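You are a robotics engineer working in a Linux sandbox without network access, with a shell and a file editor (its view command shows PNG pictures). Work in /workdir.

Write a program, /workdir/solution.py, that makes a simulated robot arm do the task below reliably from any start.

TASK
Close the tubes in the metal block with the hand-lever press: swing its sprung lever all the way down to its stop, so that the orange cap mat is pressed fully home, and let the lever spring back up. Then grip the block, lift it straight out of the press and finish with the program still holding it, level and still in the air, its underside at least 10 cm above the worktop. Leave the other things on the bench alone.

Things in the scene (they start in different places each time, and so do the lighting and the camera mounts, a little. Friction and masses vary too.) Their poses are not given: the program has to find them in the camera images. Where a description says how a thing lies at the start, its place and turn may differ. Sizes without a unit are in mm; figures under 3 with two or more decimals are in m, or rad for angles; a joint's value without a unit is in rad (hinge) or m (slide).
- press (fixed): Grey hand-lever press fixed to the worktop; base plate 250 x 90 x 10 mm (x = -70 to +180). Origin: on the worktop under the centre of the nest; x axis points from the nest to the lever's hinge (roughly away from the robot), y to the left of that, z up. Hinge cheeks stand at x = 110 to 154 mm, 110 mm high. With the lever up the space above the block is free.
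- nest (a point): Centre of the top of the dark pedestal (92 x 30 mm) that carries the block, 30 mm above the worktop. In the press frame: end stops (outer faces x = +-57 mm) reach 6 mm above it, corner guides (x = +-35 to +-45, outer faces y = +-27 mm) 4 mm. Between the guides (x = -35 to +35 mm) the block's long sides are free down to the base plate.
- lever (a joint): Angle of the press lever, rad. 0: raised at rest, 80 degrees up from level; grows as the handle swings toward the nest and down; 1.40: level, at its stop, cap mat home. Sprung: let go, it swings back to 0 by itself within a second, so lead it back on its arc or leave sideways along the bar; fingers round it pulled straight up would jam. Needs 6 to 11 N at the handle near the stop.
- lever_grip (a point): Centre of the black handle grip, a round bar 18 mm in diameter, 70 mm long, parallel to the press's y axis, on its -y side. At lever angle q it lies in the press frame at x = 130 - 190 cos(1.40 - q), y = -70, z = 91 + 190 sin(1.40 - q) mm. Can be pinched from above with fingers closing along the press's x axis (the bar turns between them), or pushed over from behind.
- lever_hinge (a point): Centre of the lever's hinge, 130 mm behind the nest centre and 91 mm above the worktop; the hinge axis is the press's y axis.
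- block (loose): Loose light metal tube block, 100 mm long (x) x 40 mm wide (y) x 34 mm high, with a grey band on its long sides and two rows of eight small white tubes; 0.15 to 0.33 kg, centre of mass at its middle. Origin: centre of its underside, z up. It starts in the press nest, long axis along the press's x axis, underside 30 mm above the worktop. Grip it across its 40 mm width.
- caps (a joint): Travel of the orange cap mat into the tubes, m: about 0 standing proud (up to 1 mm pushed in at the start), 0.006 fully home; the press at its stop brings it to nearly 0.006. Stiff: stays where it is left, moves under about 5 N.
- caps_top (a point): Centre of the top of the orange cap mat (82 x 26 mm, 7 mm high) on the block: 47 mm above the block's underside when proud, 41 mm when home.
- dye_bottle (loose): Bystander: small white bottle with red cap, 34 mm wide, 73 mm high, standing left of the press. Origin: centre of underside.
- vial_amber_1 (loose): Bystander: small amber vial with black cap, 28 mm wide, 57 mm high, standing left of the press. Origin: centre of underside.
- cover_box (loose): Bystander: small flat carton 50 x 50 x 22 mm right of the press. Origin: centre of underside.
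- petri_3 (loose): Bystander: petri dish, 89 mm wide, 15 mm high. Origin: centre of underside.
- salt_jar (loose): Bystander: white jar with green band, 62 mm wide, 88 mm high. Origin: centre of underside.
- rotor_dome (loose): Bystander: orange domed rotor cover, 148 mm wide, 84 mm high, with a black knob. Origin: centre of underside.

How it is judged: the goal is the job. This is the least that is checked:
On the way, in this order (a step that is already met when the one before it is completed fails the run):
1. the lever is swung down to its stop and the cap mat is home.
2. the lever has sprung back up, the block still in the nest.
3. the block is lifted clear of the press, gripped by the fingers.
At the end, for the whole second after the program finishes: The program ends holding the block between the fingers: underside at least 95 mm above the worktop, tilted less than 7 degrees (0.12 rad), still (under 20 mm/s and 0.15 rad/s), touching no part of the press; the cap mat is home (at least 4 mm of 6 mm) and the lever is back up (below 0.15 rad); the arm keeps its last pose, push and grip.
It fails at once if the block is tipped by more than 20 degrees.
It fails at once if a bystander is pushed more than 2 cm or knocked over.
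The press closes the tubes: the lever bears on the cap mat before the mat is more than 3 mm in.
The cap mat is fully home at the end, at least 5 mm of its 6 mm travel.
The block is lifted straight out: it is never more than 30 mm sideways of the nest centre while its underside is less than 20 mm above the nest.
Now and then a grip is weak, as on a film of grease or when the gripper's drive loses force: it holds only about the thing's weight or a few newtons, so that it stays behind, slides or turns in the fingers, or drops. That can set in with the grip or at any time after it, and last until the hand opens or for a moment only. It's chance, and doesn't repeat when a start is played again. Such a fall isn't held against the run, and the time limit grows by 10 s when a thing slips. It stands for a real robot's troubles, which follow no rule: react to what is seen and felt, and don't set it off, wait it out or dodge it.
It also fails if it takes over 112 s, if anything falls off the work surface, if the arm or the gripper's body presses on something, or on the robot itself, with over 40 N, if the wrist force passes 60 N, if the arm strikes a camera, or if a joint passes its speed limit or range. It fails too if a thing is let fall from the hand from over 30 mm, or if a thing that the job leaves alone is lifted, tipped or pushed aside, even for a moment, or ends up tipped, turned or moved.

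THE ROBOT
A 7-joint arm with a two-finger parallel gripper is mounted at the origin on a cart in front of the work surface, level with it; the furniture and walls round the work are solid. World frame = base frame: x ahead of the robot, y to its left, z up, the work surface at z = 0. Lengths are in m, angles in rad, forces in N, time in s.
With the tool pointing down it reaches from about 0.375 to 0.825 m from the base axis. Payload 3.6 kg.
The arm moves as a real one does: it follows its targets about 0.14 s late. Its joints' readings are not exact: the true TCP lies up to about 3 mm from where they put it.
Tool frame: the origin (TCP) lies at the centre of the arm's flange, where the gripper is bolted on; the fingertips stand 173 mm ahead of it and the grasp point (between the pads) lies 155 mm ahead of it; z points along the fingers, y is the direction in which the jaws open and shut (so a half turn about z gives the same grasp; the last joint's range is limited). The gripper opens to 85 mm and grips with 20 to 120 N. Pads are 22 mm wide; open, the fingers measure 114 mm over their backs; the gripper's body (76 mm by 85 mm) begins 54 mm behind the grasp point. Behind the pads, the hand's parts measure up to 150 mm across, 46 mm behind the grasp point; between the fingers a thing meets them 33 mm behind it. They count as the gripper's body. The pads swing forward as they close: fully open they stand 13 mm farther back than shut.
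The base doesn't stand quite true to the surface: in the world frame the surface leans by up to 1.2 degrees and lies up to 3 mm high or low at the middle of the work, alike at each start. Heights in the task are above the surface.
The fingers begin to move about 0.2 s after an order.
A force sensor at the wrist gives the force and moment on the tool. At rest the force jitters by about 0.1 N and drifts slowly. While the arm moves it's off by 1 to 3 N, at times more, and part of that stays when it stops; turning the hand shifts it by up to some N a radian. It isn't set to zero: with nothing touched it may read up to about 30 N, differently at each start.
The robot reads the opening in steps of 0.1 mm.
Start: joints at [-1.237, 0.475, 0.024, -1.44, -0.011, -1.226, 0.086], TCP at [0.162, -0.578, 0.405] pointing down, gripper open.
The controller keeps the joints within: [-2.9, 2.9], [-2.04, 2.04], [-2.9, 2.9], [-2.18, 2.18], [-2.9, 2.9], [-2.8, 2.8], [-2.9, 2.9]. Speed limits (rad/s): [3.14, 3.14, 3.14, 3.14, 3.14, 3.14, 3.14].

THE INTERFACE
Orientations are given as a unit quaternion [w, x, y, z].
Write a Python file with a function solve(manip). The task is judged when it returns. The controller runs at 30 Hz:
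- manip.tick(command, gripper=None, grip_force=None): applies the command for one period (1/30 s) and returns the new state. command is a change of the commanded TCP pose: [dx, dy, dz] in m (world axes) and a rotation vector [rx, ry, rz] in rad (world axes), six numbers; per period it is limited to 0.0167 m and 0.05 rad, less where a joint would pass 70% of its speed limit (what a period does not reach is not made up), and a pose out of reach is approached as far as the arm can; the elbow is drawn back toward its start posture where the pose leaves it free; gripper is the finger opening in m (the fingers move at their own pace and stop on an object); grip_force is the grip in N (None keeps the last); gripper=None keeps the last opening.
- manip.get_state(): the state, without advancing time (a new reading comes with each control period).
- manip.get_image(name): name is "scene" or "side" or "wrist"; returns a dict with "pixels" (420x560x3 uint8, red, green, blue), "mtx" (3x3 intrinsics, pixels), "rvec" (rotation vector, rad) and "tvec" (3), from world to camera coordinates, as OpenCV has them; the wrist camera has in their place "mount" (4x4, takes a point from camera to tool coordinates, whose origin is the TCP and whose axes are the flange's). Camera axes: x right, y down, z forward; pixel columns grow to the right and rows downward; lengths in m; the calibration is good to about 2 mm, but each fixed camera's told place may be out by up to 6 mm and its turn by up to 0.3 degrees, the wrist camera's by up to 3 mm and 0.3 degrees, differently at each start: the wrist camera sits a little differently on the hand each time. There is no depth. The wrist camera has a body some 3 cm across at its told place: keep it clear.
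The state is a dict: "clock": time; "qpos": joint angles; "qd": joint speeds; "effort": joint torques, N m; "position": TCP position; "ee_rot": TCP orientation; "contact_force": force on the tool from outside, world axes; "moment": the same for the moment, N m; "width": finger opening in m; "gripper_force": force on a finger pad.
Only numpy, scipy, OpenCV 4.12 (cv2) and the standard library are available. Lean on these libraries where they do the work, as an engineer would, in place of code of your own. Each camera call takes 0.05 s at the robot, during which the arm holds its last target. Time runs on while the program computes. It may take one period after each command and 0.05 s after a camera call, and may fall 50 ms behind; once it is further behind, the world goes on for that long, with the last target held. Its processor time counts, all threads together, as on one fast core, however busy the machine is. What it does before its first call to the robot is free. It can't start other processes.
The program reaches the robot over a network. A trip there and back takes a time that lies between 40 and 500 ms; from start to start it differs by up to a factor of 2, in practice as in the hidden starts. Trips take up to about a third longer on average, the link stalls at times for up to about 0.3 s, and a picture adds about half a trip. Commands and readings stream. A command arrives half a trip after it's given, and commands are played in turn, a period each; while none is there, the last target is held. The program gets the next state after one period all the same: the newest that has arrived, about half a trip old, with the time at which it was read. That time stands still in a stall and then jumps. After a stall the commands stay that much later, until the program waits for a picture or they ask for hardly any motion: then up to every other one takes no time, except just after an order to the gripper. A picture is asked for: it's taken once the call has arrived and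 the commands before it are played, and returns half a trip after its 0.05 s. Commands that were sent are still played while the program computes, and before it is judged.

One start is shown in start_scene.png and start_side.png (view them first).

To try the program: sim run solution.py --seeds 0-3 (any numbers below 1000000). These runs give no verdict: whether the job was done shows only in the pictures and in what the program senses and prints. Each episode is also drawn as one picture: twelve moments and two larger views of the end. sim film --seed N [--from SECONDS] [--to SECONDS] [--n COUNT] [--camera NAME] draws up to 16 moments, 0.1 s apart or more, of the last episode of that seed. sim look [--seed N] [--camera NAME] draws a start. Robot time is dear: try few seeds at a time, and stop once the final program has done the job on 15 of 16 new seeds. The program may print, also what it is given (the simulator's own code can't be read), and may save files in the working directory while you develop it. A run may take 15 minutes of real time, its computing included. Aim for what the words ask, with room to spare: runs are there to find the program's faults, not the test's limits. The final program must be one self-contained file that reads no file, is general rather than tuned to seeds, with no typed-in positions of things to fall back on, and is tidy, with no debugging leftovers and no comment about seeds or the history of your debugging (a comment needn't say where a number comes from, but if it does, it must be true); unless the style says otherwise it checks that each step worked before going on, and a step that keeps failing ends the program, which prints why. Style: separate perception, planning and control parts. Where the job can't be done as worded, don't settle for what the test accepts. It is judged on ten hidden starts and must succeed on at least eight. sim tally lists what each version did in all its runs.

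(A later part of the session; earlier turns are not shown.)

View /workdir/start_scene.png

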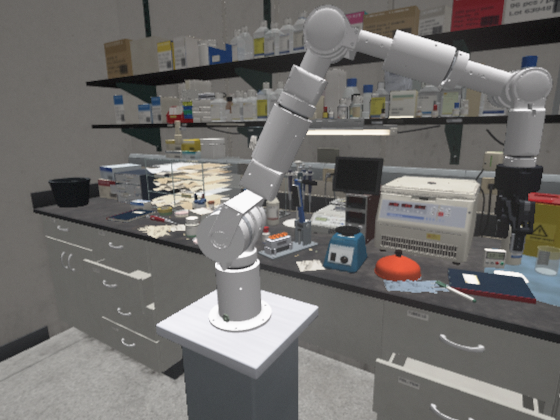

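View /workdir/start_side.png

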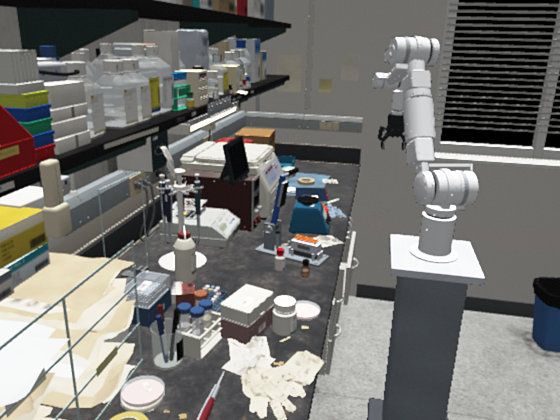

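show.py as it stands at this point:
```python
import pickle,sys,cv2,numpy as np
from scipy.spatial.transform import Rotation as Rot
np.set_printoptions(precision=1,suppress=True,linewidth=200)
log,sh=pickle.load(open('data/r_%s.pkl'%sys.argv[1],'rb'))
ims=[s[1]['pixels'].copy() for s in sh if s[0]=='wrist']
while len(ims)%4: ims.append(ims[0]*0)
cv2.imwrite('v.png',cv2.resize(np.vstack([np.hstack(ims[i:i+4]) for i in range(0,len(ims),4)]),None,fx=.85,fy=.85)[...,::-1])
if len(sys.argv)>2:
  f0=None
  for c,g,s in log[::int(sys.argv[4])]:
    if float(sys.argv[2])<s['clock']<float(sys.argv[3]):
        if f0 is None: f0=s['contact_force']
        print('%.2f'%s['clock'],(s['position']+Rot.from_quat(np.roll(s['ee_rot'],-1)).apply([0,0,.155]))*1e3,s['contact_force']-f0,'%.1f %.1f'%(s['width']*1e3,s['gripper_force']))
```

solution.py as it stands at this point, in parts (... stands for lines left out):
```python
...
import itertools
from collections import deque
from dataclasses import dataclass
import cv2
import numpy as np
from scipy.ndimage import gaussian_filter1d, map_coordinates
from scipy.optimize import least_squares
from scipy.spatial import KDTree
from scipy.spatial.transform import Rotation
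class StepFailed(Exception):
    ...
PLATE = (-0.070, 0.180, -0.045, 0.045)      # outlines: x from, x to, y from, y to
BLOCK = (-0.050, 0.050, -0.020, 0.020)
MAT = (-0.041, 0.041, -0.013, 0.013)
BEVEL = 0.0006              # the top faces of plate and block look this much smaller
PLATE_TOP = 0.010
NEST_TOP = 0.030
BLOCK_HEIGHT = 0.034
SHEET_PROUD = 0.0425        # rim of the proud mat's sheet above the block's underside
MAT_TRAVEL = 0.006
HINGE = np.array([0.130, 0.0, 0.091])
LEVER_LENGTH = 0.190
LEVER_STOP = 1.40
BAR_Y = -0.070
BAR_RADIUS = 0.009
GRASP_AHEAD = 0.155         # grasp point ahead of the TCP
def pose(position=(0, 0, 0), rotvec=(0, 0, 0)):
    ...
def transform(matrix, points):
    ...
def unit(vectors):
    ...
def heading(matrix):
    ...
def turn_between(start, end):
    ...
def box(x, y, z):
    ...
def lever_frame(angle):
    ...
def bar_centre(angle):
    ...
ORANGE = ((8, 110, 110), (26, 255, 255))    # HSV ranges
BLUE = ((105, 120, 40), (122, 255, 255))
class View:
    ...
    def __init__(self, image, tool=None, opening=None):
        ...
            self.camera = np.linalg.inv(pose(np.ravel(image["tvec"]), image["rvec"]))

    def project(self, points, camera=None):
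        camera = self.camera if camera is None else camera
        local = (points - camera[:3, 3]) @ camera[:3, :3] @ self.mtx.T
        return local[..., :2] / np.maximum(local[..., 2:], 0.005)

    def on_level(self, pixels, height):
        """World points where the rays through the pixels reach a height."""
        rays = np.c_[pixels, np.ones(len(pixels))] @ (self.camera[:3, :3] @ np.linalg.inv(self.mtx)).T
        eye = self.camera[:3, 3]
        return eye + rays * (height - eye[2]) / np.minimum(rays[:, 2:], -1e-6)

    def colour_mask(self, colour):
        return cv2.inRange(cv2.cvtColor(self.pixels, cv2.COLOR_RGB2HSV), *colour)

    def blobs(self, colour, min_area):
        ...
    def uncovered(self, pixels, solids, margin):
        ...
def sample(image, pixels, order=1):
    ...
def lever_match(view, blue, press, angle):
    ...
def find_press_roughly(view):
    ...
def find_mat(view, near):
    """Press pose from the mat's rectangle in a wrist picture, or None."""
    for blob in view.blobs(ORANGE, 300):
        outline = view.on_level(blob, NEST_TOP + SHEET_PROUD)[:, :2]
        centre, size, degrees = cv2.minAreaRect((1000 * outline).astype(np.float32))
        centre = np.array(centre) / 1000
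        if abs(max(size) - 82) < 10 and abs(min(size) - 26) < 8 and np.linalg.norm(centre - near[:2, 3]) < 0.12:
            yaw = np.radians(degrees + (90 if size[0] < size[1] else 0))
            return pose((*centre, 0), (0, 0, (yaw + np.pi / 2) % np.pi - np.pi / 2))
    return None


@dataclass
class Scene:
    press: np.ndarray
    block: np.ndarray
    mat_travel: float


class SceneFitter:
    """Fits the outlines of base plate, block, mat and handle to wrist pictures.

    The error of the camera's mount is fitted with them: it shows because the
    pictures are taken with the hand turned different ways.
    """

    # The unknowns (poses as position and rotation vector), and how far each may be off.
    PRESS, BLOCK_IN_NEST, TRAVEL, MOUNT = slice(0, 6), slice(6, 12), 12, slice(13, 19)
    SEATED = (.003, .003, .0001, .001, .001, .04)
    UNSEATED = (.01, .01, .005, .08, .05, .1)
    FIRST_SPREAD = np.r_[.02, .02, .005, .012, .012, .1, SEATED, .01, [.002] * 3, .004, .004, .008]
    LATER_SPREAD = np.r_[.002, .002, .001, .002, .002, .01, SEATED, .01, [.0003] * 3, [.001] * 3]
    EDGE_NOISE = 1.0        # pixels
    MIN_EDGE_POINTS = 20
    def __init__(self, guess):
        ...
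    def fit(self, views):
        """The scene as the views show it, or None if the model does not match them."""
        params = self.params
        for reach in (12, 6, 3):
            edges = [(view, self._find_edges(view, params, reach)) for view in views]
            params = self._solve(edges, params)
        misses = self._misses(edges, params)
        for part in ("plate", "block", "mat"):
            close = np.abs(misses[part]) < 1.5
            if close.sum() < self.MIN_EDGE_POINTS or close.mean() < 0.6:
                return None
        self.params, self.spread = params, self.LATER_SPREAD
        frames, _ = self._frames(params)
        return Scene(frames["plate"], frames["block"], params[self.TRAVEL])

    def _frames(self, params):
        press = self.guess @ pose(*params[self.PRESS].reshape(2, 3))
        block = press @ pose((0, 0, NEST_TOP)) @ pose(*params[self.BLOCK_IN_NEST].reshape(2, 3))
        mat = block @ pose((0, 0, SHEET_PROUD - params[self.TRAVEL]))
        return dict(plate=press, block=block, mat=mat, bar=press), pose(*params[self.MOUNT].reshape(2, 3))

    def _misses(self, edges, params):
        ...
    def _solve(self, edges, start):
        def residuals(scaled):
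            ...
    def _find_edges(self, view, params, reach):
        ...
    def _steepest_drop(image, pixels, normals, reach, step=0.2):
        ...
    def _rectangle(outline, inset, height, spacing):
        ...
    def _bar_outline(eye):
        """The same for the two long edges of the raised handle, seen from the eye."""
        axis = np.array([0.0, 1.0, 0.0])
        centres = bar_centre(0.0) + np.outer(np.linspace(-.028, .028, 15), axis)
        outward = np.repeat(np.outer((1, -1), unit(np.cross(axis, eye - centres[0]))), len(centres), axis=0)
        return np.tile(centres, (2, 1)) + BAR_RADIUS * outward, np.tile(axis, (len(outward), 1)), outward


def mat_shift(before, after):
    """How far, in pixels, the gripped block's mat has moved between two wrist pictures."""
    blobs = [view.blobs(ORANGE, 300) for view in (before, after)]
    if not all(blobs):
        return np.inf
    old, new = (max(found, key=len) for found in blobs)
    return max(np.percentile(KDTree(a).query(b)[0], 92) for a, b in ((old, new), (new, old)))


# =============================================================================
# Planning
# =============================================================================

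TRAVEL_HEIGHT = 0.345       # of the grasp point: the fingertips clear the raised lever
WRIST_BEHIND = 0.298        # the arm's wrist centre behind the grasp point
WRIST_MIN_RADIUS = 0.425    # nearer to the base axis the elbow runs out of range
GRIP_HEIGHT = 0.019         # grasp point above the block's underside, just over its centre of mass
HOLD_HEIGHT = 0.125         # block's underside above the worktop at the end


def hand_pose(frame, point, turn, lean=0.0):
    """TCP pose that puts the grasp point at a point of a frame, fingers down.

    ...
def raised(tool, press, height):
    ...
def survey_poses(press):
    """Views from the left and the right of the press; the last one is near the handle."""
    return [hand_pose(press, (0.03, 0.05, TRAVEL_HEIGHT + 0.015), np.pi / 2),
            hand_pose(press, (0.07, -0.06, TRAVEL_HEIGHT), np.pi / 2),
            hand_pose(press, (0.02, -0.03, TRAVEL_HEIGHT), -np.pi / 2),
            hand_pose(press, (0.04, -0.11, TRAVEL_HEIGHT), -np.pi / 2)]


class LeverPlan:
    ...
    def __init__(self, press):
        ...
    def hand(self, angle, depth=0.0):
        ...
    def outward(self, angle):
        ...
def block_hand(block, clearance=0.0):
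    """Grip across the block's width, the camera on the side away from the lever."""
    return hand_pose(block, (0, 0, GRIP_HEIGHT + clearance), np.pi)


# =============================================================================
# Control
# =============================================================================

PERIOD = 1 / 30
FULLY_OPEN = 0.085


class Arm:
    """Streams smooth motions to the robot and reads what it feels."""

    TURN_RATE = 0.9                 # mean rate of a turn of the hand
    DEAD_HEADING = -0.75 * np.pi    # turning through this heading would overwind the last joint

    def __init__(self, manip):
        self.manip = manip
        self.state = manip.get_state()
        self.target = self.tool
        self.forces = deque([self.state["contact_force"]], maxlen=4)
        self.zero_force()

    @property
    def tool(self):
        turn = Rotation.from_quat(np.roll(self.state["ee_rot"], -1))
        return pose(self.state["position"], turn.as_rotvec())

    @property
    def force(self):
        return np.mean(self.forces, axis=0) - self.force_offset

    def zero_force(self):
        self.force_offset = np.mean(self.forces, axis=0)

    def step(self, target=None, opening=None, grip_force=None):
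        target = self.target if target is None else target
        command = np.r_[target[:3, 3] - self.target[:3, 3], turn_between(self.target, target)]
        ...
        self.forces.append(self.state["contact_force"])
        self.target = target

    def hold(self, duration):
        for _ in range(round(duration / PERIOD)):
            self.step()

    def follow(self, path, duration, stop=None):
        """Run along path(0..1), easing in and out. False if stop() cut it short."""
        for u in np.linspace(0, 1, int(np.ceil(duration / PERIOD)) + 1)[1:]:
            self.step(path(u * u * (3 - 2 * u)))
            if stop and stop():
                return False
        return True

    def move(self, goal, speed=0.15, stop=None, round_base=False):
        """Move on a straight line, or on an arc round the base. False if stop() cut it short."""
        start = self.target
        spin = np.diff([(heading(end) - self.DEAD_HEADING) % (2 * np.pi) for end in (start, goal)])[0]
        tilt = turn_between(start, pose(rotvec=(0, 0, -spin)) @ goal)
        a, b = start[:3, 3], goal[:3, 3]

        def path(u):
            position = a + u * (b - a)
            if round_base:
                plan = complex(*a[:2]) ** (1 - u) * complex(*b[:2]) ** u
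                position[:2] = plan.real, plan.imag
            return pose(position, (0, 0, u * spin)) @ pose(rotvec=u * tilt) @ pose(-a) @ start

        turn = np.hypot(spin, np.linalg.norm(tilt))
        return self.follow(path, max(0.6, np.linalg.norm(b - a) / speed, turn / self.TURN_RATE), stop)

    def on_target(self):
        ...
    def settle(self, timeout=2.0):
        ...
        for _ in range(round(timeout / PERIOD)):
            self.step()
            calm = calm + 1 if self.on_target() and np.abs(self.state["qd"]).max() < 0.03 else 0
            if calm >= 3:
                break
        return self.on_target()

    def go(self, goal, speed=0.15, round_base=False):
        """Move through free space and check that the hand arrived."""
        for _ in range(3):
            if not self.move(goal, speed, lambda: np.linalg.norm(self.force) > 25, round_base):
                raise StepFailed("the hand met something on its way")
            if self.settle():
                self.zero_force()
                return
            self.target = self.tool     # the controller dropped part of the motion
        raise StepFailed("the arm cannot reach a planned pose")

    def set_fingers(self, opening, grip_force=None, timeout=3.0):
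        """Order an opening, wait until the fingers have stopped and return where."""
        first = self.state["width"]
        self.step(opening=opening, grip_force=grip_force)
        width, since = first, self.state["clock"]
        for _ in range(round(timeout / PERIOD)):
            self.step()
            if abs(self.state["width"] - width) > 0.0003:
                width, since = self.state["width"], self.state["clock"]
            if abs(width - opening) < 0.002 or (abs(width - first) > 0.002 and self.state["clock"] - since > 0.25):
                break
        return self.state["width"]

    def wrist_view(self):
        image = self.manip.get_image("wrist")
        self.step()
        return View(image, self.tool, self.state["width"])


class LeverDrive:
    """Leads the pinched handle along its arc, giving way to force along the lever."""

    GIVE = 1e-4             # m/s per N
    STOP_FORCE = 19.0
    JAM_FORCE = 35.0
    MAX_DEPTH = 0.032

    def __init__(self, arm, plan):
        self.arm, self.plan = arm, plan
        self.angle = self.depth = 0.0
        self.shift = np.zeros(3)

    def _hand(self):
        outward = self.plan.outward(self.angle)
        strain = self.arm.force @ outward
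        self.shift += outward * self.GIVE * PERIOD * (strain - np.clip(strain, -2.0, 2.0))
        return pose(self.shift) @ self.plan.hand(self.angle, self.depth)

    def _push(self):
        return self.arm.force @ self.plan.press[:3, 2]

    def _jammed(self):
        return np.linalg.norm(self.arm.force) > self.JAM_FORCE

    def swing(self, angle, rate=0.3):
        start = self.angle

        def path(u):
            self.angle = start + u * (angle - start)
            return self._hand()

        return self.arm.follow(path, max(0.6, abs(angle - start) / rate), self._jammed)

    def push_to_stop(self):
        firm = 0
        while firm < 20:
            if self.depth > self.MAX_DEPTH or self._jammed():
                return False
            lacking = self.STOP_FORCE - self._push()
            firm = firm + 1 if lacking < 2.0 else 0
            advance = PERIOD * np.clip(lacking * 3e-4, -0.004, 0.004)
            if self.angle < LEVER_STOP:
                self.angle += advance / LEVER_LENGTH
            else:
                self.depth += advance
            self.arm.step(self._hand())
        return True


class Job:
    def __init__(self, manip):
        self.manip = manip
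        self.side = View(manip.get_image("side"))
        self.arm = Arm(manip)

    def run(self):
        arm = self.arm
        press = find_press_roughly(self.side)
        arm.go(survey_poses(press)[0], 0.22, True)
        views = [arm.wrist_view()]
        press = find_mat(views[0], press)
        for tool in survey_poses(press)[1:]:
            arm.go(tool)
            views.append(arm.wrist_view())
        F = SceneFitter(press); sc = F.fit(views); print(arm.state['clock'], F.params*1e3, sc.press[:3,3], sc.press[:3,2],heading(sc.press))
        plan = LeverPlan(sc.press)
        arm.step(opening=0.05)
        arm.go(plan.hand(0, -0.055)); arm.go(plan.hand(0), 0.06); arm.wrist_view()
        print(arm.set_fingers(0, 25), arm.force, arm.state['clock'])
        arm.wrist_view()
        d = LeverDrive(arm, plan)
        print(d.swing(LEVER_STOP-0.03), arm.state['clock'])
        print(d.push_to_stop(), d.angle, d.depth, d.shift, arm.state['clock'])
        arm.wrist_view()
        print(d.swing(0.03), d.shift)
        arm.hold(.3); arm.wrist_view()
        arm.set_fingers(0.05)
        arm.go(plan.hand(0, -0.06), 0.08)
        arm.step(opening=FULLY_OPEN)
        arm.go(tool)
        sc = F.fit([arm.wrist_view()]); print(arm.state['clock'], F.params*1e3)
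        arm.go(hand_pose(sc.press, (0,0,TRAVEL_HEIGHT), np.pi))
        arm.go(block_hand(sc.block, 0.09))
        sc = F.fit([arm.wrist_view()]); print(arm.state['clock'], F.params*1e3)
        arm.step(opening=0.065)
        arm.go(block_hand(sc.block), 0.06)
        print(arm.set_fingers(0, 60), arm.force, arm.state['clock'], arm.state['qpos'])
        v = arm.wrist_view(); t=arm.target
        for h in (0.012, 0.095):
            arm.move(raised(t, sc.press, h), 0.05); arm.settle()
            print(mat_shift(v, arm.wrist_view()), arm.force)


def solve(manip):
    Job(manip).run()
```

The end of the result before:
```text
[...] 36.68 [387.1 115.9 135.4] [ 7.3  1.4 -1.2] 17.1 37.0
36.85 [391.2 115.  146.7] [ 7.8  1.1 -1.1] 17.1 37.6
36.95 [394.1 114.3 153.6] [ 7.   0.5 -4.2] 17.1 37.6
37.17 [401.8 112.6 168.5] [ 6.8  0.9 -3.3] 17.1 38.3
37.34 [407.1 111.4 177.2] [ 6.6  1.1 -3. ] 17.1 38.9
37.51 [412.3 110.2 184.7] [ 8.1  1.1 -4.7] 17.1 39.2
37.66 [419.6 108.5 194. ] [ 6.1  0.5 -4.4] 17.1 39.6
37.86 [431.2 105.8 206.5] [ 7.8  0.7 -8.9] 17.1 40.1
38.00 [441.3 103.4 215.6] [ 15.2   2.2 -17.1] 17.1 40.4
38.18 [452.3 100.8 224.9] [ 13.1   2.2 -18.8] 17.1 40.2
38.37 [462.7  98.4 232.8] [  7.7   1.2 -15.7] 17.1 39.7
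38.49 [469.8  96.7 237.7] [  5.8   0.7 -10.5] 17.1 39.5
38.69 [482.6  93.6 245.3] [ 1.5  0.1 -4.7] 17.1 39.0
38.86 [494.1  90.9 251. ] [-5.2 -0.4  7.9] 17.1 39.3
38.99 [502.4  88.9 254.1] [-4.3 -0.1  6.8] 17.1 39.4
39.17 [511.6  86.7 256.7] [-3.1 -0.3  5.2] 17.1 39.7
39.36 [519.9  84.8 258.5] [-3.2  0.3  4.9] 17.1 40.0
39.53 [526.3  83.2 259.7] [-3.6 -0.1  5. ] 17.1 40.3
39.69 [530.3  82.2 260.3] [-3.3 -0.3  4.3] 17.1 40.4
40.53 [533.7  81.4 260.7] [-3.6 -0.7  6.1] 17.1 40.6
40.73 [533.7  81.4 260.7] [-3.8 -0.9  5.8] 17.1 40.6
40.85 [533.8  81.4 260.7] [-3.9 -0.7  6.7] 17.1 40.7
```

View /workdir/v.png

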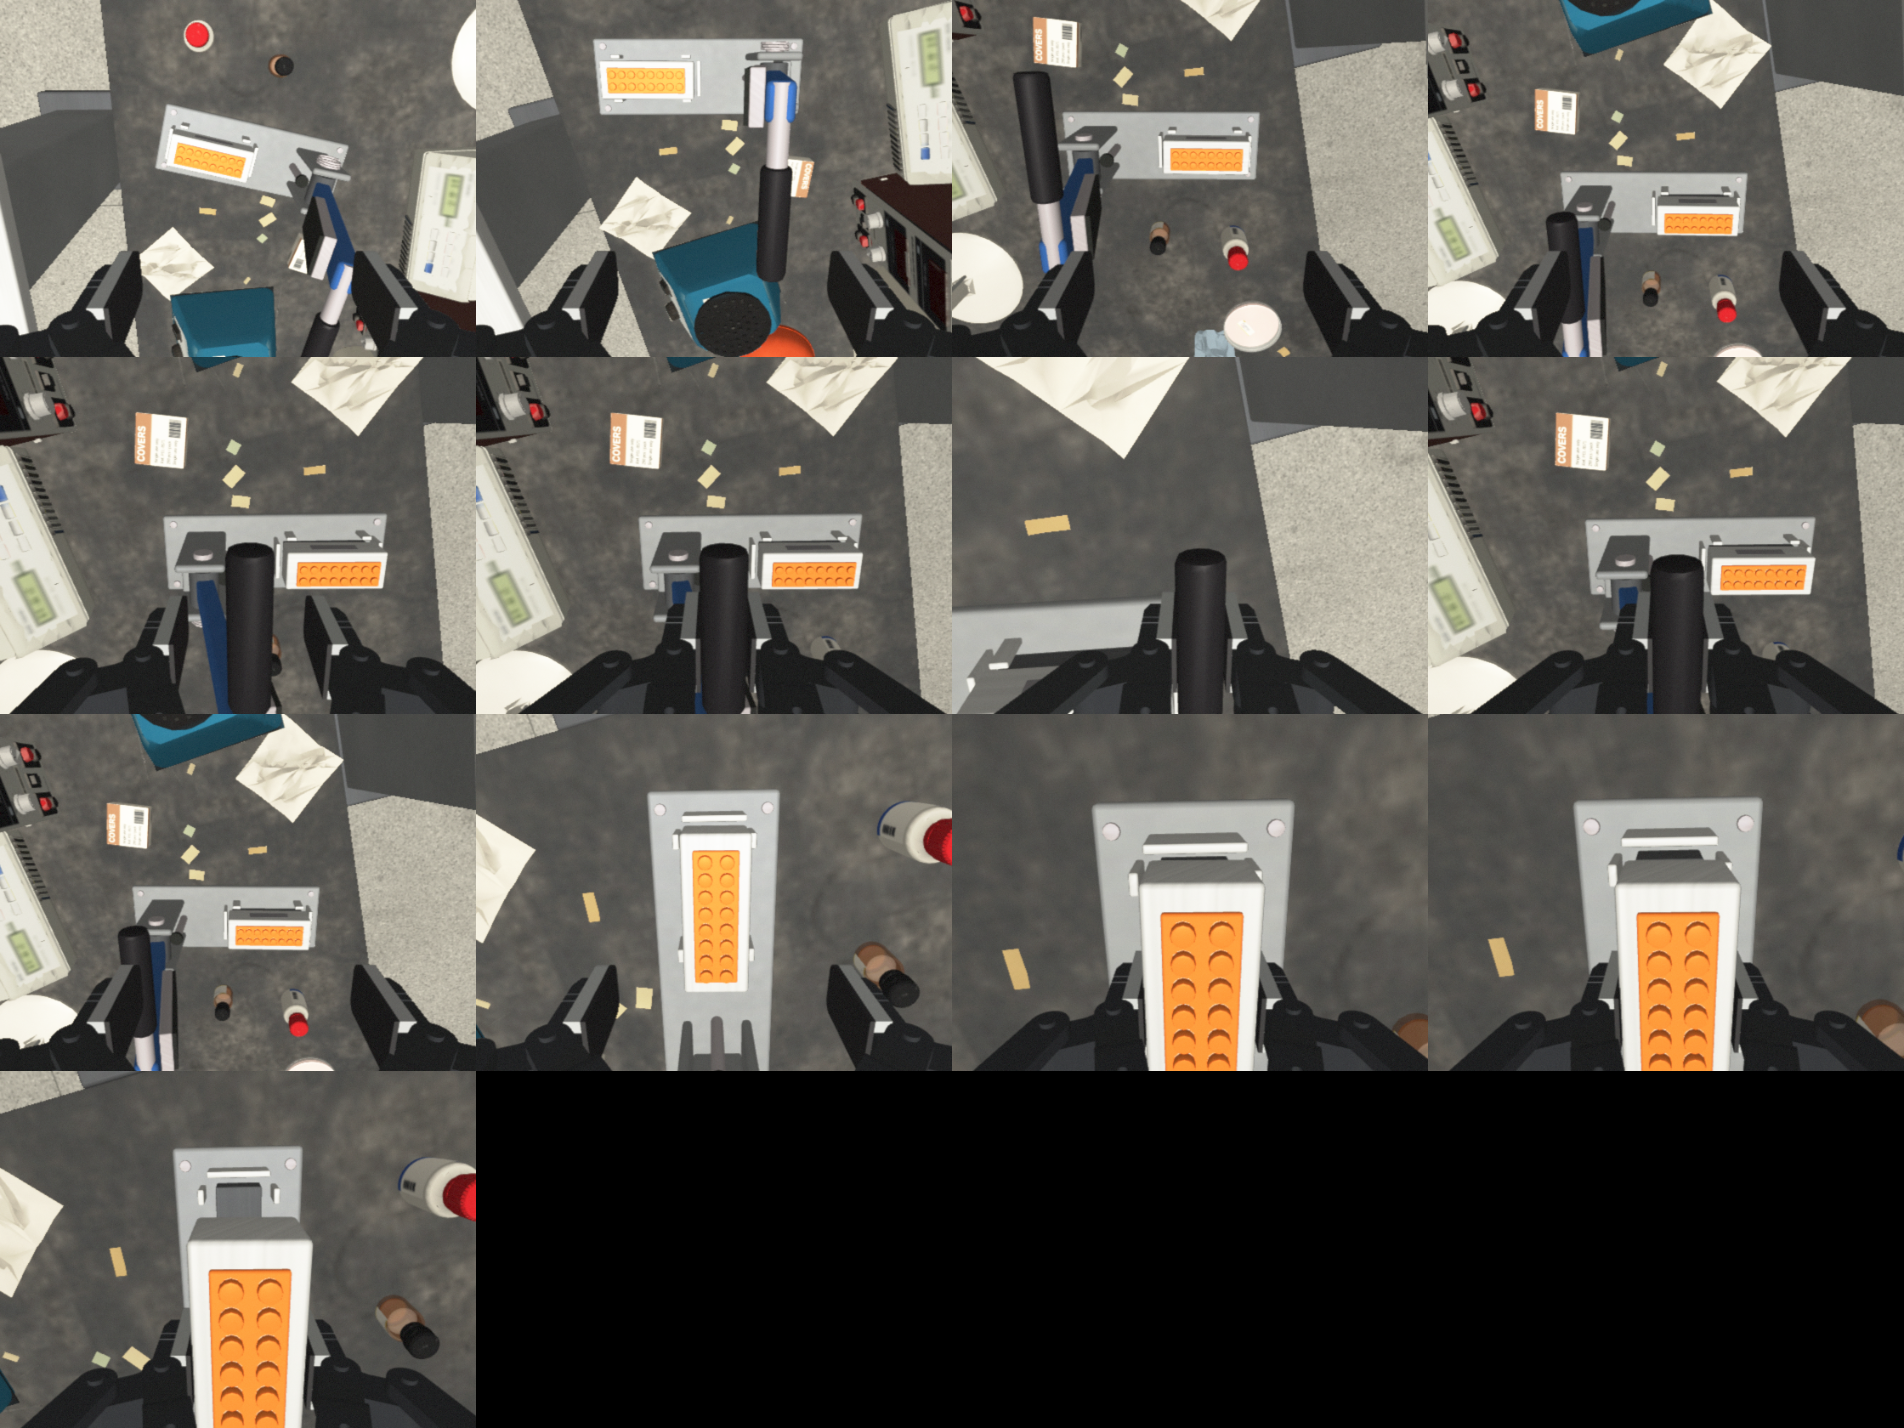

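```bash
cd /workdir; cat solution.py > probe2.py; cat >> probe2.py <<'E'

def solve(manip):
    np.set_printoptions(precision=3, suppress=True, linewidth=220)
    arm=Arm(manip)
    def rep(t):
        ok=arm.settle(); print(t,ok,arm.state['qpos'],(arm.tool[:3,3]-arm.target[:3,3])*1e3,turn_between(arm.tool,arm.target)); arm.target=arm.tool
    arm.move(hand_pose(pose((.47,.11,0)),(0,0,.36),np.pi-.2),.22,round_base=True); rep('a')
    for y in (0.05,.2,.35):
        arm.move(hand_pose(pose((.47,.11,0)),(0,0,.36),np.pi+y)); rep(y)
    arm.move(hand_pose(pose((.47,.11,0)),(0,0,.13),np.pi+y)); rep('low')
    arm.move(hand_pose(pose((.47,.11,0)),(0,0,.13),np.pi+.2)); rep('low')
E
sim run probe2.py --seeds 2; for s in 4 5 6 7 8 9 10 11 12 13 14 15; do sim look --seed $s --camera scene; done
```

```text
seed 2: ran (19.89 s)
  peaks (forces smoothed over 0.04 s; joint_speed as a share of its limit): {'wrist_N': 0.9, 'joint_speed': 0.67}
  printed:
    a True [ 0.116  0.152  0.246 -1.601 -0.033 -1.392 -2.576] [0.462 0.169 0.389] [-0.005  0.    -0.001]
    0.05 True [ 0.153  0.159  0.206 -1.594 -0.032 -1.392 -2.83 ] [ 0.897  1.1   -0.407] [-0.001 -0.001 -0.001]
    0.2 True [-0.39   0.09   0.824 -1.693 -0.069 -1.387 -2.898] [-1.286  0.349  0.476] [ 0.001  0.001 -0.001]
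    0.35 False [-1.126  0.084  1.689 -1.763 -0.084 -1.389 -2.897] [ 0.432 -1.283 -0.001] [-0.001  0.     0.015]
    low True [-0.411  0.361  0.939 -2.104 -0.387 -0.856 -2.733] [ 0.018 -0.089 -0.002] [ 0. -0.  0.]
    low True [-0.188  0.344  0.648 -2.053 -0.28  -0.83  -2.718] [-0.007  0.037 -0.001] [-0. -0. -0.]
seed 2 drawn, picture: /workdir/pics/film_8_2.png
1 run
picture: /workdir/pics/look_1.png
picture: /workdir/pics/look_2.png
picture: /workdir/pics/look_3.png
picture: /workdir/pics/look_4.png
picture: /workdir/pics/look_5.png
picture: /workdir/pics/look_6.png
picture: /workdir/pics/look_7.png
picture: /workdir/pics/look_8.png
picture: /workdir/pics/look_9.png
picture: /workdir/pics/look_10.png
picture: /workdir/pics/look_11.png
picture: /workdir/pics/look_12.png
```

```bash
cd /workdir; python3 - <<'E'
s=open('solution.py').read()
def rep(a,b):
    global s
    assert s.count(a)==1,a
    s=s.replace(a,b)
rep('''    mat_travel: float
''','''    mat_travel: float
    lever_up: bool
''')
rep('''        misses = self._misses(edges, params)
        for part in ("plate", "block", "mat"):
            close = np.abs(misses[part]) < 1.5
            if close.sum() < self.MIN_EDGE_POINTS or close.mean() < 0.6:
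                return None
''','''        seen = {part: np.sum(np.abs(misses) < 2.0) >= max(self.MIN_EDGE_POINTS, 0.5 * len(misses))
                for part, misses in self._misses(edges, params).items()}
        if not (seen["plate"] and seen["block"] and seen["mat"]):
            return None
''')
rep("MIN_EDGE_POINTS = 20","MIN_EDGE_POINTS = 10")
rep('''params[self.TRAVEL])

    def _frames''','''params[self.TRAVEL], seen["bar"])

    def fit_moved_block(self, view):
        """As fit, for a block that may no longer sit squarely in the nest."""
        frames, _ = self._frames(self.params)
        mat = find_mat(view, frames["plate"])
        if mat is None:
            return None
        in_press = np.linalg.inv(frames["plate"]) @ mat @ pose((0, 0, NEST_TOP + SHEET_PROUD))
        self.params[self.BLOCK_IN_NEST] = *in_press[:2, 3], 0, 0, 0, heading(in_press)
        self.spread = self.spread.copy()
        self.spread[self.BLOCK_IN_NEST] = self.UNSEATED
        return self.fit([view])

    def _frames''')
a=s.index("def mat_shift"); b=s.index("# ====",a)
s=s[:a]+'''class SlipWatch:
    """Compares the gripped block's mat in wrist pictures with how it lay when gripped."""

    SLIP_PIXELS = 2.5

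    def __init__(self, view, block):
        self.in_hand = np.linalg.inv(view.tool) @ block
        self.first = view

    def slipped(self, view):
        old, new = self._outline(self.first), self._outline(view)
        if old is None or new is None:
            return True
        shifts = [np.percentile(KDTree(a).query(b)[0], 92) for a, b in ((old, new), (new, old))]
        return max(shifts) > self.SLIP_PIXELS

    def block(self, view):
        """The block's world pose, or None if its mat is out of sight."""
        if self._outline(self.first) is None or self._outline(view) is None:
            return None
        return view.tool @ self.in_hand @ self._offset(view) @ np.linalg.inv(self._offset(self.first))

    @staticmethod
    def _outline(view):
        return max(view.blobs(ORANGE, 1000), key=len, default=None)

    def _offset(self, view):
        """The slide and turn between the pads that lay the mat's rectangle on its outline."""
        outline = self._outline(view)
        rays = view.rays(outline[outline[:, 1] < len(view.pixels) - 2])

        def offset(slip):
            return pose((slip[0], 0, slip[1]), (0, slip[2], 0))

        def misses(values):
            mat = view.tool @ self.in_hand @ offset(values) @ pose((0, values[3], SHEET_PROUD - MAT_TRAVEL))
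            eye, local = transform(np.linalg.inv(mat), view.camera[:3, 3]), rays @ mat[:3, :3]
            points = (eye - local * eye[2] / local[:, 2:])[:, :2]
            return 1000 * np.max(np.abs(points) - MAT[1::2], axis=1)

        limit = np.array([0.03, 0.05, 0.5, 0.01])
        return offset(least_squares(misses, np.zeros(4), bounds=(-limit, limit), x_scale=limit, max_nfev=30).x)


'''+s[b:]
rep('''    def on_level(self, pixels, height):
        """World points where the rays through the pixels reach a height."""
        rays = np.c_[pixels, np.ones(len(pixels))] @ (self.camera[:3, :3] @ np.linalg.inv(self.mtx)).T
        eye = self.camera[:3, 3]
''','''    def rays(self, pixels):
        return np.c_[pixels, np.ones(len(pixels))] @ (self.camera[:3, :3] @ np.linalg.inv(self.mtx)).T

    def on_level(self, pixels, height):
        """World points where the rays through the pixels reach a height."""
        eye, rays = self.camera[:3, 3], self.rays(pixels)
''')
rep("hand_pose(press, (0.04, -0.11, TRAVEL_HEIGHT)","hand_pose(press, (0.06, -0.11, TRAVEL_HEIGHT)")
rep("hand_pose(press, (0.03, 0.05, TRAVEL_HEIGHT + 0.015)","hand_pose(press, (0.03, 0.04, TRAVEL_HEIGHT + 0.015)")
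rep("GRIP_HEIGHT = ","EASY_TURN = 2.75            # the last joint alone turns the hand this far from the arm's direction\nGRIP_HEIGHT = ")
rep('''GRIP_HEIGHT + clearance), np.pi)
''','''GRIP_HEIGHT + clearance), np.pi)


def over_nest(press, height):
    """Above the nest, turned as far toward the block's grip as the last joint easily goes."""
    azimuth = np.arctan2(press[1, 3], press[0, 3])
    return hand_pose(press, (0, 0, height), min(np.pi, azimuth + EASY_TURN - heading(press)))


def lift_poses(scene):
    """A short trial lift, then the pose that holds the block level straight above where it lay."""
    in_press = np.linalg.inv(scene.press) @ scene.block
    held = scene.press @ pose((*in_press[:2, 3], HOLD_HEIGHT), (0, 0, heading(in_press)))
    return [raised(block_hand(scene.block), scene.press, 0.012), block_hand(held)]


def gap_below(block, rest):
    """How far the block's lowest corner is above the place where it rested."""
    return transform(np.linalg.inv(rest) @ block, box(BLOCK[:2], BLOCK[2:], (0,)))[:, 2].min()


def put_back_pose(tool, block, scene, gap):
    """Hand pose that brings the block, however it lies in the hand, to a gap above where it rested."""
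    return raised(scene.block @ np.linalg.inv(block) @ tool, scene.press, gap)
''')
rep("    TURN_RATE = 0.9                 # mean rate of a turn of the hand\n","")
rep("def move(self, goal, speed=0.15, stop=None, round_base=False):","def move(self, goal, speed=0.15, turn_rate=0.9, round_base=False, stop=None):")
rep('"""Move on a straight line, or on an arc round the base. False','"""Move on a straight line, or up and round the base, at mean rates. False')
rep("position[:2] = plan.real, plan.imag","position = plan.real, plan.imag, b[2] + (a[2] - b[2]) * (1 - u) ** 2")
rep("self.TURN_RATE","turn_rate")
rep("def go(self, goal, speed=0.15, round_base=False):","def go(self, goal, max_force=25.0, **motion):")
rep("self.move(goal, speed, lambda: np.linalg.norm(self.force) > 25, round_base)","self.move(goal, stop=lambda: self.load > max_force, **motion)")
rep('''    def zero_force''','''    @property
    def load(self):
        return np.linalg.norm(self.force)

    def zero_force''')
a=s.index("    def hold("); b=s.index("    def follow")
s=s[:a]+s[b:]
rep('''        return self.state["width"]

''','''        return self.state["width"]

    def grips(self, width):
        """Whether the fingers have stopped on something of that width."""
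        return abs(self.state["width"] - width) < 0.004

''')
s=s[:s.index("class LeverDrive")]+'''class LeverDrive:
    """Leads the pinched handle along its arc, giving way to force along the lever."""

    GIVE = 1e-4             # m/s per N
    STOP_FORCE = 19.0       # well above what spring and mat need together
    JAM_FORCE = 34.0
    CREEP = 0.0022          # m/s; the stop is hard and its force is heard of late
    MAX_DEPTH = 0.034       # the handle can roll or slide into the hand as far as the palm

    def __init__(self, arm, plan):
        self.arm, self.plan = arm, plan
        self.angle = self.depth = 0.0
        self.shift = np.zeros(3)

    def swing(self, angle, rate=0.3):
        """Swing to an angle, pausing to let any strain ease. False if it stays jammed."""
        def path(u):
            self.angle = start + u * (angle - start)
            return self._hand()

        for _ in range(3):
            start = self.angle
            if self.arm.follow(path, max(0.6, abs(angle - start) / rate), lambda: self.arm.load > self.JAM_FORCE):
                return True
            self.arm.follow(lambda _: self._hand(), 1.0)
        return False

    def push_to_stop(self, timeout=22.0):
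        """Creep on until the stop pushes back steadily. False if it is never felt."""
        firm = 0
        for _ in range(round(timeout / PERIOD)):
            lacking = self.STOP_FORCE - self._push()
            firm = firm + 1 if -8.0 < lacking < 2.0 else 0
            if firm * PERIOD > 0.6:
                return True
            if self.depth > self.MAX_DEPTH or self.handle_lost():
                break
            advance = PERIOD * np.clip(lacking * 2.5e-4, -self.CREEP, self.CREEP)
            if self.angle < LEVER_STOP:
                self.angle += advance / LEVER_LENGTH
            else:
                self.depth += advance
            self.arm.step(self._hand())
        return False

    def handle_lost(self):
        return self.arm.state["width"] < BAR_RADIUS and self._push() < 2.0

    def _push(self):
        return self.arm.force @ self.plan.press[:3, 2]

    def _hand(self):
        outward = self.plan.outward(self.angle)
        strain = self.arm.force @ outward
        self.shift += outward * self.GIVE * PERIOD * (strain - np.clip(strain, -2.0, 2.0))
        return pose(self.shift) @ self.plan.hand(self.angle, self.depth)


# =============================================================================
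# The job
# =============================================================================

class Job:
    TRIES = 3
    BAR_OPENING, BAR_GRIP = 0.050, 25.0
    BLOCK_OPENING, BLOCK_GRIP, BLOCK_WIDTH = 0.066, 60.0, 0.040
    MAT_HOME = 0.005
    MAT_PULLED_OUT = 0.003      # for the view from straight above, which shows the travel less well
    LOOK_HEIGHT = 0.14

    def __init__(self, manip):
        self.rough_press = self.find_press(manip)
        self.arm = Arm(manip)
        self.fitter = self.scene = None

    def run(self):
        self.survey()
        self.close_tubes()
        self.look_at_block()
        for _ in range(self.TRIES + 1):
            if self.lift_block():
                self.say("done: holding the block above the press")
                return
            self.look_at_block(moved=True)
            if self.scene.mat_travel < self.MAT_PULLED_OUT:
                raise StepFailed("the cap mat came up again when the block slipped")
        raise StepFailed("no grip on the block held")

    def say(self, message):
        print(f"[{self.arm.state['clock']:5.1f} s] {message}")

    def find_press(self, manip):
        for name in ("side", "scene") * self.TRIES:
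            press = find_press_roughly(View(manip.get_image(name)))
            if press is not None:
                return press
        raise StepFailed("neither fixed camera shows the press")

    def observe(self, interpret, what):
        """Take wrist pictures until interpret(view) gives a result."""
        for _ in range(self.TRIES):
            view = self.arm.wrist_view()
            result = interpret(view)
            if result is not None:
                return result, view
        raise StepFailed(f"the wrist camera cannot make out {what}")

    def survey(self):
        self.arm.go(survey_poses(self.rough_press)[0], speed=0.22, round_base=True)
        press, view = self.observe(lambda view: find_mat(view, self.rough_press), "the cap mat")
        self.fitter = SceneFitter(press)
        views = [view]
        for _ in range(2):
            for tool in survey_poses(press)[len(views):]:
                self.arm.go(tool)
                views.append(self.arm.wrist_view())
            self.scene = self.fitter.fit(views)
            if self.scene is not None:
                self.say(f"press at {self.scene.press[:3, 3].round(3)}, turned {heading(self.scene.press):.2f} rad")
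                return
            views = []
        raise StepFailed("the wrist pictures do not match the press")

    def close_tubes(self):
        for _ in range(self.TRIES):
            stop_felt = self.work_lever()
            self.arm.step(opening=FULLY_OPEN)
            self.arm.go(survey_poses(self.scene.press)[-1])
            self.scene, _ = self.observe(lambda view: self.fitter.fit([view]), "the press")
            self.say(f"stop felt: {stop_felt}, mat in by {1000 * self.scene.mat_travel:.1f} mm, "
                     f"lever up: {self.scene.lever_up}")
            if not self.scene.lever_up:
                raise StepFailed("the lever has not sprung back up")
            if stop_felt and self.scene.mat_travel > self.MAT_HOME:
                return
        raise StepFailed("the lever does not press the cap mat home")

    def work_lever(self):
        """Pinch the handle, press it down, lead it back and let go. True if the stop was felt."""
        arm, plan = self.arm, LeverPlan(self.scene.press)
        above = plan.hand(0.0, depth=-0.06)
        arm.step(opening=self.BAR_OPENING)
        arm.go(above)
        arm.go(plan.hand(0.0), max_force=10.0, speed=0.06)
        arm.set_fingers(0.0, self.BAR_GRIP)
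        stop_felt = False
        if arm.grips(2 * BAR_RADIUS):
            drive = LeverDrive(arm, plan)
            stop_felt = drive.swing(LEVER_STOP - 0.025) and drive.push_to_stop()
            if drive.handle_lost():
                self.say("the handle slipped out of the fingers")
                arm.go(raised(arm.target, plan.press, above[2, 3] - arm.target[2, 3]))
            elif not drive.swing(0.04):
                raise StepFailed("the lever jams on its way back")
        arm.set_fingers(self.BAR_OPENING)
        arm.go(above, speed=0.08)
        return stop_felt

    def look_at_block(self, moved=False):
        press = self.scene.press
        self.arm.step(opening=self.BLOCK_OPENING)
        if moved:
            self.arm.go(hand_pose(press, (0, 0, self.LOOK_HEIGHT), np.pi), speed=0.1, turn_rate=0.2)
            self.scene, _ = self.observe(self.fitter.fit_moved_block, "the block upright on the press")
        else:
            self.arm.go(over_nest(press, TRAVEL_HEIGHT))
            self.arm.go(over_nest(press, self.LOOK_HEIGHT))
            self.scene, _ = self.observe(lambda view: self.fitter.fit([view]), "the block")

    def lift_block(self):
        """Grip and lift the block. If the grip fails, put it back, let go and return False."""
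        arm, block = self.arm, self.scene.block
        arm.go(block_hand(block, clearance=0.055), turn_rate=0.2)     # slowly: the elbow may have to help
        arm.go(block_hand(block), max_force=10.0, speed=0.05)
        arm.set_fingers(0.0, self.BLOCK_GRIP)
        if arm.grips(self.BLOCK_WIDTH):
            watch = SlipWatch(arm.wrist_view(), block)
            for goal in lift_poses(self.scene):
                arrived = arm.move(goal, speed=0.05, stop=self.lift_feels_wrong) and arm.settle()
                view = arm.wrist_view()
                if not arrived or watch.slipped(view) or self.lift_feels_wrong():
                    self.say("the grip on the block does not hold")
                    self.put_back(watch, view if arrived else None)
                    break
            else:
                return True
        else:
            self.say("the fingers did not close on the block's sides")
        arm.set_fingers(self.BLOCK_OPENING)
        return False

    def lift_feels_wrong(self):
        arm = self.arm
        return not arm.grips(self.BLOCK_WIDTH) or arm.state["gripper_force"] < self.BLOCK_GRIP / 3 or arm.load > 25.0

    def put_back(self, watch, view):
        """Lower the block, if it is still in the hand, looking again before the last stretch."""
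        arm = self.arm
        for gap, speed in ((0.008, 0.07), (0.001, 0.01)):
            if view is None:
                arm.settle()
                view = arm.wrist_view()
            block = watch.block(view) if arm.grips(self.BLOCK_WIDTH) else None
            if block is None:
                return
            if gap_below(block, self.scene.block) > gap + 0.001:
                goal = put_back_pose(view.tool, block, self.scene, gap)
                if not arm.move(goal, speed=speed, turn_rate=0.3, stop=lambda: arm.force[2] > 6.0):
                    return
                view = None


def solve(manip):
    try:
        Job(manip).run()
    except StepFailed as failure:
        print(f"Stopped: {failure}.")
'''
open('solution.py','w').write(s)
E
cat > t3.py <<'E'
from solution import *
import pickle,sys
np.set_printoptions(precision=1,suppress=True,linewidth=200)
def tp(s): return pose(s['position'],Rotation.from_quat(np.roll(s['ee_rot'],-1)).as_rotvec())
def load(tag):
    log,sh=pickle.load(open('data/r_%s.pkl'%tag,'rb'))
    return [View(im,tp(log[i][2]),log[i][2]['width']) for n,im,i in sh if n=='wrist'],View(sh[0][1])
def stat(F,v):
    m=F._misses([(v,F._find_edges(v,F.params,3))],F.params); return {k:(int((abs(x)<2).sum()),len(x)) for k,x in m.items()}
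if __name__=='__main__':
    V,side=load(59362)
    F=SceneFitter(find_mat(V[0],find_press_roughly(side)));print(F.fit(V[:4]).lever_up)
    print(F.fit([V[8]]).lever_up,stat(F,V[8])); s=F.fit([V[9]]); print(F.params*1e3,stat(F,V[9])); F.fit_moved_block(V[9]); print(F.params*1e3,stat(F,V[9]))
    W=SlipWatch(V[10],s.block)
    for v in V[11:]: print(W.slipped(v),gap_below(W.block(v),s.block))
    # synthetic slips: warp the picture by the mat plane's homography
    import copy
    c=box(MAT[:2],MAT[2:],(SHEET_PROUD-MAT_TRAVEL,)); v=V[12]
    for sl in [(0,-.002,0),(0,-.012,0),(0,-.028,0),(.003,-.01,.15),(-.003,-.02,-.25),(0,0,.04)]:
        B=v.tool@W.in_hand; B2=B@pose((sl[0],0,sl[1]),(0,sl[2],0))
        H=cv2.getPerspectiveTransform(*[v.project(transform(b,c)).astype('f4') for b in (B,B2)])
        w=copy.copy(v); w.pixels=cv2.warpPerspective(v.pixels,H,(560,420),borderMode=cv2.BORDER_CONSTANT)
        far=v.project(transform(B2,box((.0,.041),MAT[2:],(SHEET_PROUD-MAT_TRAVEL,))))
        cv2.fillConvexPoly(w.pixels,cv2.convexHull(far.round().astype('i4')),(255,160,60))
        e=np.linalg.inv(B2)@W.block(w); print(sl,W.slipped(w),e[:3,3]*1e3,turn_between(np.eye(4),e)*1e3)
E
python3 t3.py
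```

```text
True
True {'plate': (40, 40), 'block': (64, 64), 'mat': (52, 52), 'bar': (14, 14)}
[ -0.9  -1.8  -2.2 -11.   22.9  -9.3   0.1  -0.4   0.    0.2  -0.4  -9.3   5.1  -0.2   0.3  -0.4   1.9  -0.9  12. ] {'plate': (60, 60), 'block': (66, 66), 'mat': (52, 52), 'bar': (0, 0)}
[ -0.9  -1.8  -2.7 -11.   22.9  -9.4   1.   -0.2   0.    5.8 -20.6  -9.5   5.1  -0.2   0.3  -0.5   1.8  -0.9  12. ] {'plate': (60, 60), 'block': (66, 66), 'mat': (52, 52), 'bar': (0, 0)}
False 0.012118451530142347
False 0.0950392123421896
(0, -0.002, 0) True [2.1 0.  3.6] [ -0.  -70.3  -0. ]
(0, -0.012, 0) True [-0.9  0.   2.8] [-0.  -1.9 -0. ]
(0, -0.028, 0) True [-4.8  0.   2.8] [-0.  78.9 -0. ]
(0.003, -0.01, 0.15) True [0.7 0.  3.1] [ -0.  -37.5   0. ]
(-0.003, -0.02, -0.25) True [-4.6  0.   2.2] [  0.  110.1  -0. ]
(0, 0, 0.04) True [ 3.6 -0.   4.2] [   0.  -104.1   -0. ]
```

```bash
cd /workdir; python3 - <<'E'
s=open('solution.py').read()
def rep(a,b):
    global s
    assert s.count(a)==1,a
    s=s.replace(a,b)
rep("(0.06, -0.11, TRAVEL","(0.08, -0.11, TRAVEL")
rep("((0.008, 0.07), (0.001, 0.01))","((0.012, 0.07), (0.003, 0.01))")
rep('''            mat = view.tool @ self.in_hand @ offset(values) @ pose((0, values[3], SHEET_PROUD - MAT_TRAVEL))
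''','''            on_block = pose((0, values[3], SHEET_PROUD - MAT_TRAVEL), (0, 0, values[4]))    # absorbs mount error
            mat = view.tool @ self.in_hand @ offset(values) @ on_block
''')
rep("[0.03, 0.05, 0.5, 0.01]","[0.03, 0.05, 0.5, 0.01, 0.05]"); rep("misses, np.zeros(4)","misses, np.zeros(5)")
open('solution.py','w').write(s)
t=open('t3.py').read()
t=t[:t.index("    for sl in")]+'''    B=v.tool@W.in_hand
    def paint(b):
        w=copy.copy(v); w.pixels=v.pixels*0
        u=v.project(transform(b,box(MAT[:2],MAT[2:],(.035,.037))),v.camera@pose((.002,-.002,.001),(.003,.003,.012)))
        cv2.fillConvexPoly(w.pixels,cv2.convexHull((u*16).round().astype('i4')),(255,160,60),8,4); return w
    W=SlipWatch(paint(B),B)
    for sl in [(0,-.002,0),(0,-.012,0),(0,-.028,0),(.003,-.01,.15),(-.003,-.02,-.25),(0,0,.04)]:
        B2=B@pose((sl[0],0,sl[1]),(0,sl[2],0)); w=paint(B2)
        e=np.linalg.inv(B2)@W.block(w); print(sl,W.slipped(w),e[:3,3]*1e3,turn_between(np.eye(4),e)*1e3)
'''
open('t3.py','w').write(t)
E
python3 t3.py | tail -8; cat solution.py rec_tail.py > dev.py; sim run dev.py --seeds 0-2;  sim run dev.py --seeds 4-5
```

```text
False 0.012138134571487425
False 0.09502595913967278
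(0, -0.002, 0) True [0. 0. 0.] [-0.  -0.6 -0. ]
(0, -0.012, 0) True [ 0.2  0.  -0.1] [-0.  -1.2 -0. ]
(0, -0.028, 0) True [0.8 0.  0.1] [  0.  -11.1   0. ]
(0.003, -0.01, 0.15) True [-0.7 -0.   0.3] [-0.  -2.5 -0. ]
(-0.003, -0.02, -0.25) True [ 1.1  0.  -0.4] [-0.   2.5 -0. ]
(0, 0, 0.04) True [-0.1 -0.   0.1] [ 0. -2. -0.]
seed 0: ran (64.22 s, 0.28 s of it while the program computed)
  peaks (forces smoothed over 0.04 s; joint_speed as a share of its limit): {'wrist_N': 31.86, 'joint_speed': 0.43}
  printed:
    [ 19.4 s] press at [ 0.43   0.225 -0.003], turned 0.11 rad
    [ 43.7 s] stop felt: True, mat in by 6.1 mm, lever up: True
    [ 62.6 s] done: holding the block above the press
    rec 18842 qmax [1.241 0.556 0.538 2.063 0.137 1.432 2.705]
seed 1: ran (63.29 s, 0.06 s of it while the program computed)
  peaks (forces smoothed over 0.04 s; joint_speed as a share of its limit): {'wrist_N': 28.37, 'joint_speed': 0.42}
  printed:
    [ 19.2 s] press at [ 0.459  0.191 -0.003], turned 0.25 rad
    [ 43.3 s] stop felt: True, mat in by 5.5 mm, lever up: True
    [ 61.7 s] done: holding the block above the press
    rec 144888 qmax [1.241 0.549 0.53  2.043 0.134 1.456 2.845]
seed 2: ran (63.0 s, 0.16 s of it while the program computed)
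  peaks (forces smoothed over 0.04 s; joint_speed as a share of its limit): {'wrist_N': 27.98, 'joint_speed': 0.42}
  printed:
    [ 19.0 s] press at [ 0.496  0.115 -0.004], turned 0.09 rad
    [ 42.9 s] stop felt: True, mat in by 6.5 mm, lever up: True
    [ 61.5 s] done: holding the block above the press
    rec 217204 qmax [1.241 0.57  0.531 2.012 0.155 1.468 2.845]
seed 0 drawn, picture: /workdir/pics/film_11_0.png
seed 1 drawn, picture: /workdir/pics/film_11_1.png
seed 2 drawn, picture: /workdir/pics/film_11_2.png
3 run
seed 4: ran (96.02 s, 0.19 s of it while the program computed)
  peaks (forces smoothed over 0.04 s; joint_speed as a share of its limit): {'wrist_N': 26.46, 'joint_speed': 0.42}
  printed:
    [ 19.9 s] press at [ 0.534  0.2   -0.008], turned -0.58 rad
    [ 47.9 s] stop felt: True, mat in by 4.9 mm, lever up: True
    [ 70.8 s] stop felt: True, mat in by 4.7 mm, lever up: True
    [ 94.3 s] stop felt: True, mat in by 4.6 mm, lever up: True
    Stopped: the lever does not press the cap mat home.
    rec 190673 qmax [1.241 0.509 0.497 1.924 0.203 1.513 2.59 ]
seed 5: ran (64.7 s, 0.07 s of it while the program computed)
  peaks (forces smoothed over 0.04 s; joint_speed as a share of its limit): {'wrist_N': 28.01, 'joint_speed': 0.42}
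  printed:
    [ 19.9 s] press at [ 0.479  0.224 -0.005], turned 0.08 rad
    [ 44.0 s] stop felt: True, mat in by 5.0 mm, lever up: True
    [ 63.1 s] done: holding the block above the press
    rec 138538 qmax [1.241 0.61  0.537 1.999 0.169 1.468 2.697]
seed 4 drawn, picture: /workdir/pics/film_13_4.png
seed 5 drawn, picture: /workdir/pics/film_13_5.png
2 run
```

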